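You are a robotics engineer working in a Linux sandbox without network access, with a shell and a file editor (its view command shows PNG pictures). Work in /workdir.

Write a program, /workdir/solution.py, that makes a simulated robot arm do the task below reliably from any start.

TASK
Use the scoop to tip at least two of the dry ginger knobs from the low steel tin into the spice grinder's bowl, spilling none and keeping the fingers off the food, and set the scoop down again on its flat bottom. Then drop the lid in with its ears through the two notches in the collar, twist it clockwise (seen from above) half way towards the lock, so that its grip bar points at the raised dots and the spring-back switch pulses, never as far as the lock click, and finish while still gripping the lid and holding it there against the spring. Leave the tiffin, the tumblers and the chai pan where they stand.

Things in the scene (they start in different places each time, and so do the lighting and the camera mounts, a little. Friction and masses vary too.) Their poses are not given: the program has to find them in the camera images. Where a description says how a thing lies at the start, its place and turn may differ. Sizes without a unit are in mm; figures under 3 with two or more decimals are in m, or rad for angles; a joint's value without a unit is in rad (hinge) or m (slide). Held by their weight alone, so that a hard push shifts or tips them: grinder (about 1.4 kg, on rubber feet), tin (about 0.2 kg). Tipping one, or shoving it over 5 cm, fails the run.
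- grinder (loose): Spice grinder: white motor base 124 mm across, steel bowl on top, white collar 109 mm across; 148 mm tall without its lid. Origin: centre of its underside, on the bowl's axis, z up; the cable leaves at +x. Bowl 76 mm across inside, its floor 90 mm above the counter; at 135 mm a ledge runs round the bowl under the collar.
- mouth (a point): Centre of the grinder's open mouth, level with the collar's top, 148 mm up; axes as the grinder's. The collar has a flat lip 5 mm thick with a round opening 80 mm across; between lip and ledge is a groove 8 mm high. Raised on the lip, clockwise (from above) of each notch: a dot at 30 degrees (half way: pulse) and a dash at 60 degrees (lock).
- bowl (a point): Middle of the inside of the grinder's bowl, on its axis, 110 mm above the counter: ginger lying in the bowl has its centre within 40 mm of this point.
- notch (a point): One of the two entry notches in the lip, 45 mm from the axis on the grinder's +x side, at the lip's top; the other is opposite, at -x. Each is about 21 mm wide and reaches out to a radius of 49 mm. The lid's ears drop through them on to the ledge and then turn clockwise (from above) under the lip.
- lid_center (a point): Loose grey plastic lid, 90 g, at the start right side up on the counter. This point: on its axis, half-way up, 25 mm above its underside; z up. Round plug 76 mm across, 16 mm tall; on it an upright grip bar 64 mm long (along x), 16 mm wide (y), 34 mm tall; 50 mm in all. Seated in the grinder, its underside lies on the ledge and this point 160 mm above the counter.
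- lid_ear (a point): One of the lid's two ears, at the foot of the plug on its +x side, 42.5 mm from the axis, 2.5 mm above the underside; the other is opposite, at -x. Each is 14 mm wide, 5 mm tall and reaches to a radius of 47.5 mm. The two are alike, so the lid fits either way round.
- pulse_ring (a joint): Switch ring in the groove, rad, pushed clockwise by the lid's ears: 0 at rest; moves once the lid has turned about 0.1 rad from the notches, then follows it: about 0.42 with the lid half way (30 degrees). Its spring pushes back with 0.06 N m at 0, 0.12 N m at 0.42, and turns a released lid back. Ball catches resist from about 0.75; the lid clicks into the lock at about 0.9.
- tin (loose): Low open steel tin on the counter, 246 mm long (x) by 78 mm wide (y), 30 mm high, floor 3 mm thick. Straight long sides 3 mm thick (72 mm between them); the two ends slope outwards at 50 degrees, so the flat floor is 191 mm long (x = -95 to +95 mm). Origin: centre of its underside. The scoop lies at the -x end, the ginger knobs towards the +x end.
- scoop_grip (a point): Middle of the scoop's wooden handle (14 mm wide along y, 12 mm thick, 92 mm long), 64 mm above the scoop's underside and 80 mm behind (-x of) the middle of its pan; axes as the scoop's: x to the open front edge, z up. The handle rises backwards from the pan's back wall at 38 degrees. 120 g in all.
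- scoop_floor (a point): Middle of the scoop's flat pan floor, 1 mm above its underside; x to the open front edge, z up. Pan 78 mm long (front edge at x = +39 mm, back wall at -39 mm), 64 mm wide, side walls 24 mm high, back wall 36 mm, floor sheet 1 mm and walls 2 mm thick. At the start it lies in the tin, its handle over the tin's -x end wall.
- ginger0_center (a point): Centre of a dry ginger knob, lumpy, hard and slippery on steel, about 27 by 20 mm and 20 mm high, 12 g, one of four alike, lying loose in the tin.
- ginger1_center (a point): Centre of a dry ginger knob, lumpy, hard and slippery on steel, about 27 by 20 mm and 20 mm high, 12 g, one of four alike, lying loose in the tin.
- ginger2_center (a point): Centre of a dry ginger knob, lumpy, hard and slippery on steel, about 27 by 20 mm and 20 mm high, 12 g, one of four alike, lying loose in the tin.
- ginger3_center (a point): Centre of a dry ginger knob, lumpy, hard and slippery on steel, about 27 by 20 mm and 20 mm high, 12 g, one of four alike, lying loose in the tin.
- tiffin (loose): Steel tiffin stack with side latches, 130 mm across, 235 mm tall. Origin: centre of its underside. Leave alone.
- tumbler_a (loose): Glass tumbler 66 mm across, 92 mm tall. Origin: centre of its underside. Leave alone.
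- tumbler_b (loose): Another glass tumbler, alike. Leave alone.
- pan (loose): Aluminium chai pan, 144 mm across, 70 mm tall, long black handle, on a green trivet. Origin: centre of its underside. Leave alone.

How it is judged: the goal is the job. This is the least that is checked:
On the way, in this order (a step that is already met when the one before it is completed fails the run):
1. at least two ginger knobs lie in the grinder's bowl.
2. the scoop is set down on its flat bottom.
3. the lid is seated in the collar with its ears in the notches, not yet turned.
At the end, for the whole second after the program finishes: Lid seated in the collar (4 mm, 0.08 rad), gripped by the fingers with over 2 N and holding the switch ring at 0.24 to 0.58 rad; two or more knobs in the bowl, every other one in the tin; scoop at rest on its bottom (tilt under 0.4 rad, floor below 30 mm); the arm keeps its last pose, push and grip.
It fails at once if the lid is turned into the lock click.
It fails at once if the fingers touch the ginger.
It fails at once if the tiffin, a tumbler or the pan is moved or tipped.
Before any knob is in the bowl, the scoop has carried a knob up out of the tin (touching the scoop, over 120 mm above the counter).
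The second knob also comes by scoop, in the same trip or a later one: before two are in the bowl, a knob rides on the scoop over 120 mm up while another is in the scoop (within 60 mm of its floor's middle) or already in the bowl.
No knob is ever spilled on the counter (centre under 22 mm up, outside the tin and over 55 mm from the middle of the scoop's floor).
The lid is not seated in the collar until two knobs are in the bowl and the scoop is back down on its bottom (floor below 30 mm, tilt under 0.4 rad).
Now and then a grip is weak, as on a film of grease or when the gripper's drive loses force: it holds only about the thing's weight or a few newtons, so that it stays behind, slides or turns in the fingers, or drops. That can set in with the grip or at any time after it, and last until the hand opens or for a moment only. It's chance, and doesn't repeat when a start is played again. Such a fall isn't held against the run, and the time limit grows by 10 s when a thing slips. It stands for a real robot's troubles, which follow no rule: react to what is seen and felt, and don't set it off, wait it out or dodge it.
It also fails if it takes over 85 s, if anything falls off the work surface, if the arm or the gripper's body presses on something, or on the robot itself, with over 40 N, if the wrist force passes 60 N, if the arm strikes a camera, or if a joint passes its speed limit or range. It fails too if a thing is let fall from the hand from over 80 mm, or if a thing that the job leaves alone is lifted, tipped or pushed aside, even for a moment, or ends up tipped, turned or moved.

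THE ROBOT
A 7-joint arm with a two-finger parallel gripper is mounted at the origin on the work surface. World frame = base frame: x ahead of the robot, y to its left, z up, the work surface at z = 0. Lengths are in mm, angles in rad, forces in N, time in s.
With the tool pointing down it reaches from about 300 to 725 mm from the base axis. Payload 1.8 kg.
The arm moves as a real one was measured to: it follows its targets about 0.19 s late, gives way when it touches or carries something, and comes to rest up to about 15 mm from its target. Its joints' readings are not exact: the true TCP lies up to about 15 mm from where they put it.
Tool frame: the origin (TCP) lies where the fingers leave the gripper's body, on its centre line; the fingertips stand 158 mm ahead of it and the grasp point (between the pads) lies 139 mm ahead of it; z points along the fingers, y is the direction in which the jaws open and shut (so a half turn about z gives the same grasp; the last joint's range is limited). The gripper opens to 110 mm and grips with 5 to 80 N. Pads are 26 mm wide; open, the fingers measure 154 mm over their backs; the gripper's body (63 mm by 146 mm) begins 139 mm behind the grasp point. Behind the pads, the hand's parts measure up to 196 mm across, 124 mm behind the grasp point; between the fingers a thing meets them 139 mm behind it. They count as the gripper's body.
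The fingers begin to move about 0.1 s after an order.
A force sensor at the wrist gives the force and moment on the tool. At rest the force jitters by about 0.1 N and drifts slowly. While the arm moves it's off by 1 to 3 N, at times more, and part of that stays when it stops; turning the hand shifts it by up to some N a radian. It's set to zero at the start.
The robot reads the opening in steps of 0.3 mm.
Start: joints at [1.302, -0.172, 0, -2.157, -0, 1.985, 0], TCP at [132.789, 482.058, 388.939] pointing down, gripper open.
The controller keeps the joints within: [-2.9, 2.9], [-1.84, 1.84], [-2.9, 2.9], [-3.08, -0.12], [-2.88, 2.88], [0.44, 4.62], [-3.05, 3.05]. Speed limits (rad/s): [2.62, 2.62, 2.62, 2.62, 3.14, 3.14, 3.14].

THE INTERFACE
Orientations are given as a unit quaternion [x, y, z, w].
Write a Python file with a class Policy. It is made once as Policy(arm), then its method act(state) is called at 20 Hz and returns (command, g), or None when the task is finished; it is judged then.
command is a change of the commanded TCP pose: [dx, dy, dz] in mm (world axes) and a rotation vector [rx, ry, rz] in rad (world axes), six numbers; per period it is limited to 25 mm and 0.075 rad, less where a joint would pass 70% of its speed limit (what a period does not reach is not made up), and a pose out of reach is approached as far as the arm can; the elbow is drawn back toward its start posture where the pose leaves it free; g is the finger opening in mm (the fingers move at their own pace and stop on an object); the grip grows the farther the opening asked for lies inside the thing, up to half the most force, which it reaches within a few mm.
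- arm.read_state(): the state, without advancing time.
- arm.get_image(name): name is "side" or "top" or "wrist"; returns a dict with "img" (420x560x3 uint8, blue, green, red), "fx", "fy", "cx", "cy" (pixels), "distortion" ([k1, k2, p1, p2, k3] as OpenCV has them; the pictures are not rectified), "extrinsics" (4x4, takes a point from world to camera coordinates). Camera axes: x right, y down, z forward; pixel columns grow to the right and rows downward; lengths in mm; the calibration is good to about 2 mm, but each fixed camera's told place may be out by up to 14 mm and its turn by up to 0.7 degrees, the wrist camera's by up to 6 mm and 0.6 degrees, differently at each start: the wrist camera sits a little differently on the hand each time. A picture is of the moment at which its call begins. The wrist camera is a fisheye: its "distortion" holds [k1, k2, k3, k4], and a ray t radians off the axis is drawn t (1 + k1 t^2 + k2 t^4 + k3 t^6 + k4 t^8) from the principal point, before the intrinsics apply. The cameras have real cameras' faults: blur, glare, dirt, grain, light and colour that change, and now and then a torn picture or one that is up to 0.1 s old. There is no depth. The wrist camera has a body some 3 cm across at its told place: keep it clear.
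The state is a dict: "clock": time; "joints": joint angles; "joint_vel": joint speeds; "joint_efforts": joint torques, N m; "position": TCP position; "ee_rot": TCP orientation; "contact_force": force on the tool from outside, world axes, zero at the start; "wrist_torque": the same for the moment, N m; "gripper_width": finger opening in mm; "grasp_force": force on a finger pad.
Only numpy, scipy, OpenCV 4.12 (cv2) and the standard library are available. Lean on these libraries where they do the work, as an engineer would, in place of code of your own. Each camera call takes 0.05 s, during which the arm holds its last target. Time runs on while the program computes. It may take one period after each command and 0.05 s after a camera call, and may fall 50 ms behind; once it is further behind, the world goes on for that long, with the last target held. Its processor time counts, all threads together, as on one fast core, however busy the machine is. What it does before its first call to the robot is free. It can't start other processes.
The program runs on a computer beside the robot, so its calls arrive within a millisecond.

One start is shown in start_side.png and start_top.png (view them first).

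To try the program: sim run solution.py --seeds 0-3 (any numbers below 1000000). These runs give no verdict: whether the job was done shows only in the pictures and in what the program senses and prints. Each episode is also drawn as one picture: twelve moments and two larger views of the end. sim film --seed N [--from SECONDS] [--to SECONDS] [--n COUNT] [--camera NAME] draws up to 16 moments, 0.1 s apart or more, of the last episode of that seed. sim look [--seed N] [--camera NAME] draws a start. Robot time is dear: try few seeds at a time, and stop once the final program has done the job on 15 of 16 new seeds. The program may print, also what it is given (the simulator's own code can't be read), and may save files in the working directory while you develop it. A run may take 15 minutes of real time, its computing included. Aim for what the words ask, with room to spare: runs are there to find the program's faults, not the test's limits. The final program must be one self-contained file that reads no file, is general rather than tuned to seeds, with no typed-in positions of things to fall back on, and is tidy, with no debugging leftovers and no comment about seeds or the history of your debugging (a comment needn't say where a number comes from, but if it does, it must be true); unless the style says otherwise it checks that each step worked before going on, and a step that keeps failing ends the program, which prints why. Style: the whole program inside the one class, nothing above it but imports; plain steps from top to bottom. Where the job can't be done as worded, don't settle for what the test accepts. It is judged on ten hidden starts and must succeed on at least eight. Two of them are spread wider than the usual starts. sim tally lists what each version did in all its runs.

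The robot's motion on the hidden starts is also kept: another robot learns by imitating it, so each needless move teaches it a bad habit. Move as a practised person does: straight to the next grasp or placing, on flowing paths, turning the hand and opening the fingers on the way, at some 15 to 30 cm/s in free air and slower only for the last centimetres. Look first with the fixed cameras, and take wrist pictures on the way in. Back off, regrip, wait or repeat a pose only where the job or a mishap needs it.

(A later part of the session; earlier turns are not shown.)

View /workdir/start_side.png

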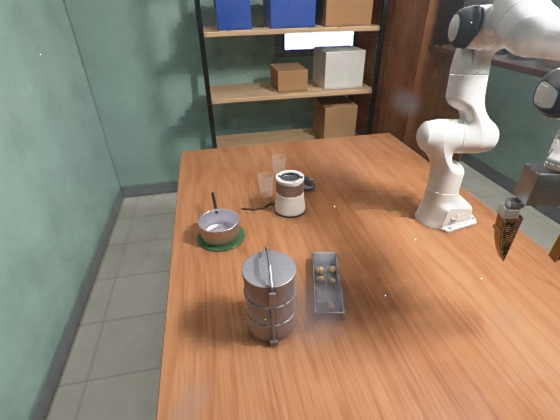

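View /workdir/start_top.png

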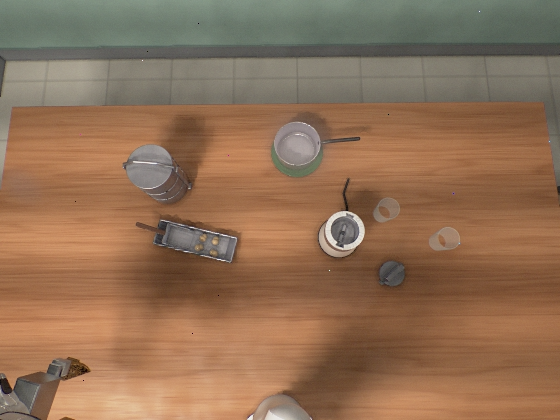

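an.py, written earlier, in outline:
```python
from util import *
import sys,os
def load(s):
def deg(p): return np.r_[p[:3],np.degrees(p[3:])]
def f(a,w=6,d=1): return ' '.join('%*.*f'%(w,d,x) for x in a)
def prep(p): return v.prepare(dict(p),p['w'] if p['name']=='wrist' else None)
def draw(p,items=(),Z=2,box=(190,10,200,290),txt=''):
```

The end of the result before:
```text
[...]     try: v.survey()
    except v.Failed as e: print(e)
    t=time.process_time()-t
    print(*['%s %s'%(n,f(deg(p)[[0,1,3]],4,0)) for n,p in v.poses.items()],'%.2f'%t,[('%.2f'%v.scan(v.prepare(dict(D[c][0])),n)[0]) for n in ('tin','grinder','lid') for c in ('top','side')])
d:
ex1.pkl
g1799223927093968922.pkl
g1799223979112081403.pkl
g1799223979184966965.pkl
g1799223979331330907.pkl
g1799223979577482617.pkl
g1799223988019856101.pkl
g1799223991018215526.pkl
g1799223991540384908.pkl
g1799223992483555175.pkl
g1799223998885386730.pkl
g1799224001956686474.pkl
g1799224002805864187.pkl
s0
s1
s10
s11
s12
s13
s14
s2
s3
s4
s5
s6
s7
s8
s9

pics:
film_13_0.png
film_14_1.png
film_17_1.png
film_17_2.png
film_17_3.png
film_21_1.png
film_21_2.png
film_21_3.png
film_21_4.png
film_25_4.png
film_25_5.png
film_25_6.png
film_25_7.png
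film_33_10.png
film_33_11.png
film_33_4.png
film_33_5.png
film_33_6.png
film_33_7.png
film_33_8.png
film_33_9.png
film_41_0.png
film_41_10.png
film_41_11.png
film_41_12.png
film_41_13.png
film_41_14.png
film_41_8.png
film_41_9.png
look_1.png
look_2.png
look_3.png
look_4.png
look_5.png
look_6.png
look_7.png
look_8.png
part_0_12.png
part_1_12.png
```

```bash
cd /workdir && cat > t8.py <<'E'
from an import *
O=[]
for s in range(15):
    L,P,F=load(s)
    D={p['name']:p for p in P[:3]};v.poses={}
    class A:
        def get_image(s,n): return dict(D[n])
    v.arm=A(); v.survey()
    T=v.poses['tin']
    print(s,f(deg(T)[[0,1,3]],5,0))
    o=[]
    for n in ('top','side'):
        p=D[n];im=p['img'].copy()
        o.append(cv2.resize(im[60:330,40:340] if n=='top' else im[130:400,120:420],None,fx=1,fy=1))
    im=np.hstack(o);cv2.putText(im,str(s),(3,14),0,.5,(255,255,255),1);O.append(im)
grid(O,3)
E
python3 t8.py
```

View /workdir/m.png

```text
0   502   195   278
1   517   327   268
2   540   252   255
3   519   235   259
4   475   226   258
5   500   215   253
6   504   249   263
7   493   282   281
8   520   114   265
9   591   278   284
10   480   154   281
11   439   176   258
12   574   221   257
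13   581   167   252
14   454   243   278
```

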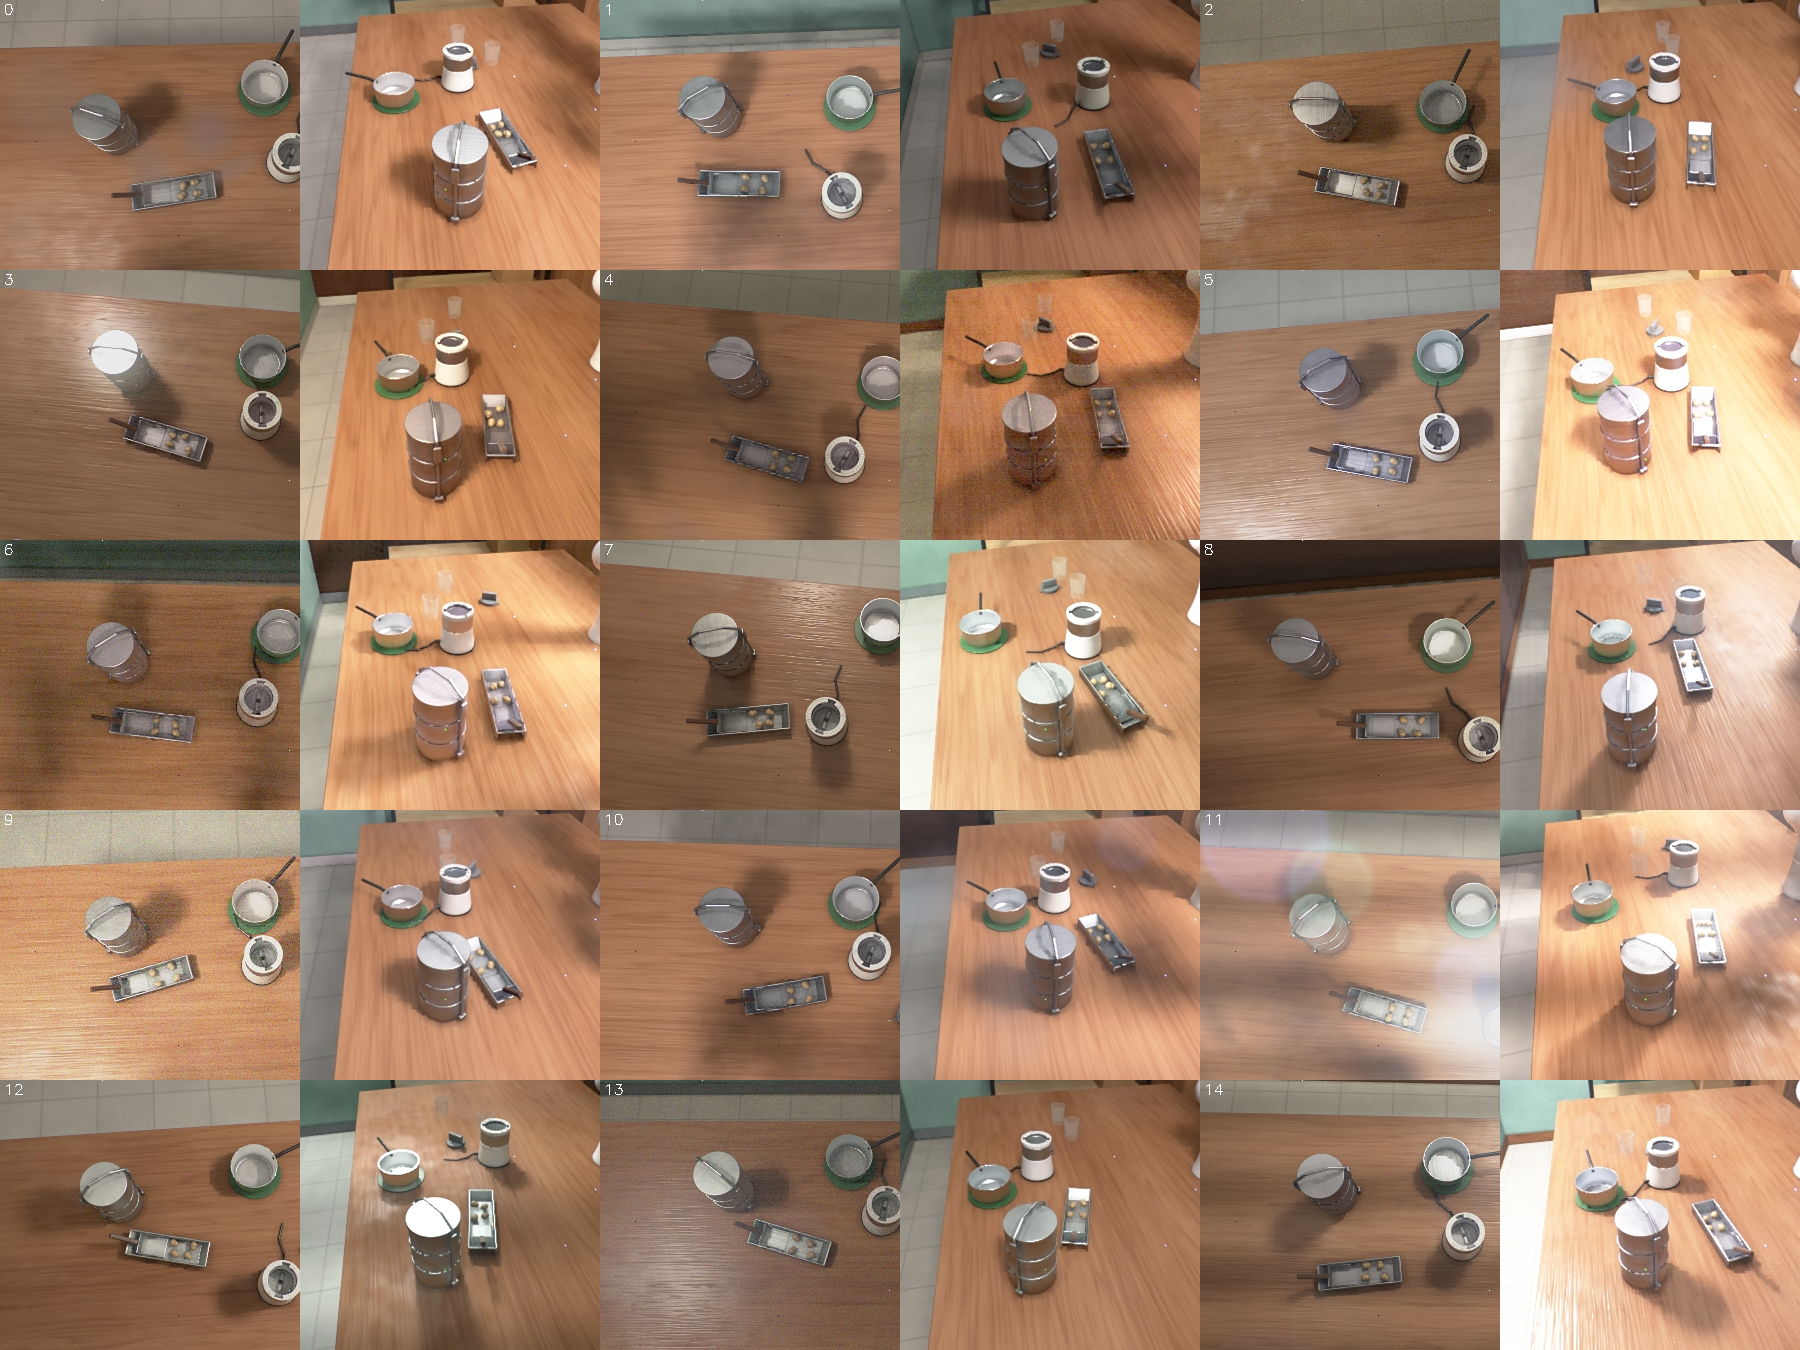

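```bash
cd /workdir && cat > t9.py <<'E'
from an import *
a=np.linspace(0,2*np.pi,65)[:-1];C=np.c_[np.cos(a),np.sin(a)]
O=[]
for s in (12,13,9,2):
    L,P,F=load(s)
    D={p['name']:p for p in P[:3]}
    for n in ('top','side'):
        p=prep(D[n]);uv=v.project(p,np.array([[720,330,110.]]))[0].astype(int)
        im=cv2.resize(D[n]['img'][max(uv[1]-75,0):uv[1]+75,uv[0]-75:uv[0]+75],(450,450),interpolation=cv2.INTER_CUBIC);O.append(im)
grid(O,4)
E
python3 t9.py; python3 an.py log 12 4.2 7.2 2;python3 an.py log 13 8.4 10.4 2
```

View /workdir/m.png

```text
 4.32 grip_scoop/reach    617.7  331.6  162.8 -102.3  -10.1    0.2 |e -0.9  4.4 -1.8  0.2  0.2 -0.2 |t -0.1  3.4  1.8  0.3 |F  0.5  0.6 -0.4  0.27 -0.14  0.02 |44.1 0.0
 4.47 grip_scoop/reach    617.5  333.5  151.5 -103.0  -10.0    0.3 |e  0.3  1.7 -3.6  0.1  0.1 -0.2 |t -0.1  4.0  1.1  0.3 |F  0.7  0.4  1.0  0.38 -0.21  0.02 |44.1 0.0
 4.57 grip_scoop/reach    617.0  335.0  142.3 -103.5  -10.0    0.3 |e  1.0 -0.1 -4.3  0.3  0.1 -0.2 |t  0.0  4.0  0.7  0.3 |F -5.0 -2.3 18.7 -1.38  0.22 -0.34 |44.1 9.1
 4.72 grip_scoop/reach    617.5  336.0  142.0 -104.3   -9.8    0.5 |e  0.7 -1.6 -21.7  0.8 -0.2 -0.4 |t  0.2  3.7 -0.6  0.3 |F -6.7 -2.5 20.2 -1.36  0.92 -0.44 |44.1 9.3
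 4.82 grip_scoop/reach/s  617.8  336.6  140.9 -104.6   -9.5    0.6 |e  0.4 -2.5 -33.2  1.0 -0.4 -0.5 |t  0.3  3.4 -1.5  0.3 |F -9.2 -3.8 28.6 -2.10  1.21 -0.61 |43.8 12.8
 4.92 grip_scoop/reach/s  618.0  337.1  140.4 -104.8   -9.2    0.7 |e  0.0 -3.0 -42.9  1.2 -0.7 -0.6 |t  0.3  2.9 -2.6  0.1 |F -9.9 -4.1 31.4 -2.24  1.28 -0.64 |43.8 13.7
 5.02 grip_scoop/reach/s  618.1  337.2  139.9 -104.9   -9.1    0.8 |e -0.4 -3.1 -51.4  1.1 -0.8 -0.8 |t  0.2  2.2 -3.9 -0.0 |F -10.7 -4.2 34.5 -2.43  1.36 -0.69 |43.8 14.9
 5.12 grip_scoop/reach/s  618.2  337.1  139.7 -104.8   -9.2    0.9 |e -0.6 -2.9 -56.4  1.0 -0.7 -0.8 |t  0.1  1.5 -5.4 -0.2 |F -11.2 -4.4 36.0 -2.50  1.33 -0.71 |43.8 15.3
 5.22 grip_scoop/reach/s  618.3  336.8  139.6 -104.7   -9.3    0.9 |e -0.8 -2.6 -58.8  0.8 -0.6 -0.9 |t -0.1  0.8 -6.9 -0.4 |F -11.6 -4.4 36.8 -2.61  1.43 -0.75 |43.8 15.8
 5.32 grip_scoop/reach/s  618.4  336.7  139.6 -104.6   -9.3    0.9 |e -0.9 -2.4 -59.4  0.6 -0.6 -0.9 |t -0.3  0.2 -8.4 -0.5 |F -12.3 -4.4 37.8 -2.70  1.57 -0.78 |43.8 16.3
 5.42 grip_scoop/reach/s  618.4  336.6  139.5 -104.5   -9.3    0.9 |e -0.9 -2.3 -59.4  0.5 -0.6 -0.8 |t -0.5 -0.4 -9.9 -0.7 |F -13.0 -4.5 38.7 -2.78  1.70 -0.82 |43.8 16.9
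 5.52 grip_scoop/reach/s  618.4  336.5  139.5 -104.4   -9.3    0.9 |e -0.9 -2.3 -59.4  0.4 -0.6 -0.8 |t -0.7 -1.0 -11.4 -0.8 |F -13.4 -4.9 39.6 -2.86  1.82 -0.85 |43.8 17.4
 5.62 grip_scoop/reach/s  618.4  336.4  139.4 -104.3   -9.3    0.8 |e -0.9 -2.2 -59.3  0.3 -0.6 -0.8 |t -1.0 -1.5 -12.9 -1.0 |F -13.5 -4.7 40.2 -2.83  1.77 -0.83 |43.8 17.5
 5.72 grip_scoop/reach/s  618.3  336.3  139.3 -104.2   -9.3    0.8 |e -0.8 -2.0 -59.2  0.3 -0.6 -0.7 |t -1.2 -2.0 -14.4 -1.2 |F -13.0 -4.4 40.8 -2.79  1.67 -0.80 |43.8 17.6
 5.82 grip_scoop/reach/s  618.3  336.1  139.3 -104.1   -9.3    0.7 |e -0.8 -1.9 -59.2  0.2 -0.6 -0.7 |t -1.4 -2.5 -15.9 -1.3 |F -12.9 -4.1 41.3 -2.75  1.57 -0.78 |43.8 17.6
 5.92 grip_scoop/close_o  618.2  336.0  139.3 -104.0   -9.4    0.7 |e -0.7 -1.7 -59.2  0.1 -0.6 -0.6 |t -1.6 -3.0 -17.4 -1.5 |F -12.3 -4.0 41.6 -2.67  1.46 -0.74 |43.8 17.5
 6.02 grip_scoop/close_o  618.1  335.9  139.3 -103.9   -9.4    0.6 |e -0.6 -1.6 -59.2  0.0 -0.6 -0.6 |t -1.7 -3.4 -18.9 -1.6 |F -11.9 -3.5 41.4 -2.59  1.36 -0.71 |43.8 17.3
 6.12 grip_scoop/close_o  614.9  334.0  124.3 -103.8   -9.9   -0.3 |e  2.6  0.2 -44.2 -0.1  0.0  0.4 |t -1.4 -3.5 -20.4 -1.7 |F -0.5 -0.7  5.6  0.35 -0.07 -0.00 |18.0 0.0
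 6.22 grip_scoop/close_o  611.5  330.3   87.6 -103.6  -11.1   -1.7 |e  6.0  3.9 -7.5 -0.4  1.2  1.8 |t -0.0 -2.7 -21.9 -1.4 |F -0.0  1.8  0.7  0.45 -0.26  0.01 |2.2 0.1
 6.32 grip_scoop/close_o  616.7  332.2   70.5 -103.5  -11.0   -1.2 |e  0.8  2.1  9.6 -0.4  1.1  1.3 |t  0.8 -1.9 -20.4 -1.1 |F  2.9  1.8  7.8  0.34 -1.05  0.12 |0.5 0.6
 6.42 grip_scoop/close_o  619.8  333.7   70.1 -103.6  -10.7   -0.9 |e -2.3  0.6 10.0 -0.3  0.7  0.9 |t  0.3 -1.7 -18.9 -0.9 |F -0.5  0.1  7.4  0.02 -0.11  0.07 |0.5 1.4
 6.52 grip_scoop/close_o  619.8  333.8   70.1 -103.6  -10.6   -0.9 |e -2.3  0.5 10.0 -0.3  0.7  0.9 |t -0.3 -1.6 -17.4 -0.8 |F -0.8 -0.6  8.1 -0.23 -0.07  0.03 |0.5 1.4
 6.62 grip_scoop/close_o  619.8  333.9   70.1 -103.6  -10.6   -0.9 |e -2.3  0.4 10.0 -0.3  0.6  0.9 |t -0.9 -1.5 -15.9 -0.6 |F -1.2 -1.0  7.2 -0.32  0.01  0.01 |0.5 1.4
 6.72 recover_scoop/rele  620.0  334.1   70.0 -103.6  -10.5   -0.8 |e -2.5  0.1 10.1 -0.3  0.5  0.9 |t -1.5 -1.4 -14.4 -0.5 |F -0.4 -1.0  6.8 -0.30 -0.06  0.04 |0.5 1.3
 6.87 recover_scoop/rele  620.5  334.7   69.6 -103.6  -10.1   -0.7 |e -3.0 -0.4 10.5 -0.3  0.2  0.7 |t -2.6 -1.6 -12.1 -0.4 |F  0.6 -0.6  5.6 -0.23 -0.25  0.11 |0.5 1.3
 6.97 recover_scoop/rele  619.1  336.1   71.8 -103.6   -9.9   -0.6 |e -1.6 -1.9  8.3 -0.3 -0.0  0.7 |t -3.2 -1.9 -10.6 -0.4 |F -9.7  0.2 13.7 -0.26  1.73 -0.46 |26.4 6.7
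 7.07 grip_scoop/reach    614.2  339.4   75.1 -103.5   -9.7   -0.9 |e  3.3 -5.2  5.0 -0.4 -0.3  0.9 |t -2.7 -3.1 -9.4 -0.4 |F -1.3  0.9  1.1  0.40  0.37 -0.09 |41.9 1.2
 8.41 scoop_up            584.2  173.3   69.6 -109.8  -23.4   -0.7 |e  3.5  8.5  0.1  0.4  0.8  0.6 |t  1.0 -3.8  0.0 -0.5 |F  1.5 -1.2  2.0 -0.23 -0.07 -0.14 |11.7 40.0
 8.56 scoop_up            586.5  177.9   69.1 -109.9  -23.9   -0.8 |e  3.7 11.0  0.4  0.5  1.0  0.6 |t  2.3 -1.7  0.2 -0.1 |F  1.7 -1.2  1.7 -0.26 -0.12 -0.13 |11.7 40.0
 8.71 scoop_up            588.2  184.4   69.4 -109.6  -23.8   -0.5 |e  3.3  7.9 -0.0  0.2  0.6  0.4 |t  3.5  0.5  0.2  0.2 |F  1.6 -1.3  1.4  0.10 -0.37 -0.04 |11.7 39.9
 8.86 scoop_up            589.2  188.9   69.7 -109.4  -23.7   -0.4 |e  2.8  4.7 -0.5  0.0 -0.0  0.3 |t  4.4  2.0  0.1  0.2 |F  0.9 -1.1  0.8  0.44 -0.21 -0.15 |11.7 39.9
 9.01 scoop_up            593.1  192.6   70.5 -109.3  -25.6   -0.4 |e -0.1  3.8 -2.1 -0.1 -0.5  0.3 |t  4.6  2.8 -0.3  0.1 |F  2.1 -0.7 -0.7  1.01 -0.52 -0.06 |11.7 39.9
 9.11 scoop_up            597.0  198.3   67.6 -109.2  -27.5   -0.3 |e -3.3  0.2 -0.1 -0.3 -1.1  0.2 |t  4.3  3.0 -0.4  0.0 |F  2.0 -0.7 -1.3  1.39 -0.71 -0.04 |11.7 39.9
 9.26 pour                598.3  197.0   71.7 -110.6  -32.1    0.2 |e -3.4  4.6 -5.8  1.1 -0.8 -0.2 |t  3.6  3.7 -1.2 -0.2 |F -2.3 -6.1  7.5  0.03 -0.37 -0.76 |11.7 39.9
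 9.41 pour                598.8  195.9   79.6 -111.4  -35.6    0.7 |e -3.2  7.8 -14.6  2.0 -1.1 -0.7 |t  2.6  5.5 -3.0 -0.5 |F -3.3 -7.3 13.3 -0.49 -0.48 -0.92 |11.7 39.9
 9.51 pour                598.9  197.3   83.5 -111.6  -37.0    1.3 |e -3.3  6.9 -16.7  2.3 -1.1 -1.3 |t  2.0  6.5 -4.0 -0.7 |F -1.0 -7.0 10.9 -0.16 -0.74 -0.62 |11.7 39.9
 9.61 pour                597.2  200.6   86.1 -110.8  -37.5    1.3 |e -1.9  3.6 -12.3  1.6 -1.3 -1.3 |t  1.7  7.1 -4.7 -0.9 |F  0.7 -3.7  5.0  0.70 -0.84 -0.31 |11.7 39.9
 9.76 pour                591.8  205.8   91.6 -108.6  -38.1   -0.1 |e  2.8 -2.6  3.1 -0.5 -0.8  0.1 |t  1.9  6.9 -4.8 -1.0 |F  1.2 -0.7 -1.2  1.52 -0.66 -0.22 |11.7 39.9
 9.86 pour                590.5  207.7   97.4 -107.9  -38.2   -0.6 |e  3.8 -5.4 13.7 -1.2 -0.6  0.6 |t  2.2  6.6 -4.4 -1.0 |F  1.4  0.1 -3.1  1.87 -0.76 -0.20 |11.7 39.9
10.01 pour                591.9  205.0  123.0 -107.6  -38.2   -0.6 |e  1.9 -4.8 18.7 -1.4 -0.2  0.6 |t  2.5  6.1 -3.7 -1.0 |F  2.0  1.4 -2.4  1.75 -0.80 -0.03 |11.7 39.9
10.11 pour                593.6  202.9  145.8 -107.7  -37.6   -0.4 |e  0.9 -5.7 16.4 -1.3 -0.4  0.4 |t  2.5  5.7 -3.3 -1.1 |F  2.1  1.1 -1.8  1.88 -0.75 -0.10 |11.7 39.9
10.21 pour                596.1  197.3  169.8 -107.6  -37.0   -0.2 |e  1.6 -6.9 10.6 -1.3 -0.5  0.2 |t  2.6  5.2 -2.8 -1.1 |F  2.3  2.6 -1.3  1.77 -0.63 -0.16 |11.7 39.9
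10.36 pour                607.2  180.7  198.8 -107.7  -35.6    0.2 |e  0.6 -8.1  3.6 -1.1 -0.9 -0.2 |t  2.7  4.5 -2.3 -1.2 |F  1.9  0.1  1.0  1.52 -0.66 -0.04 |11.7 39.9
```

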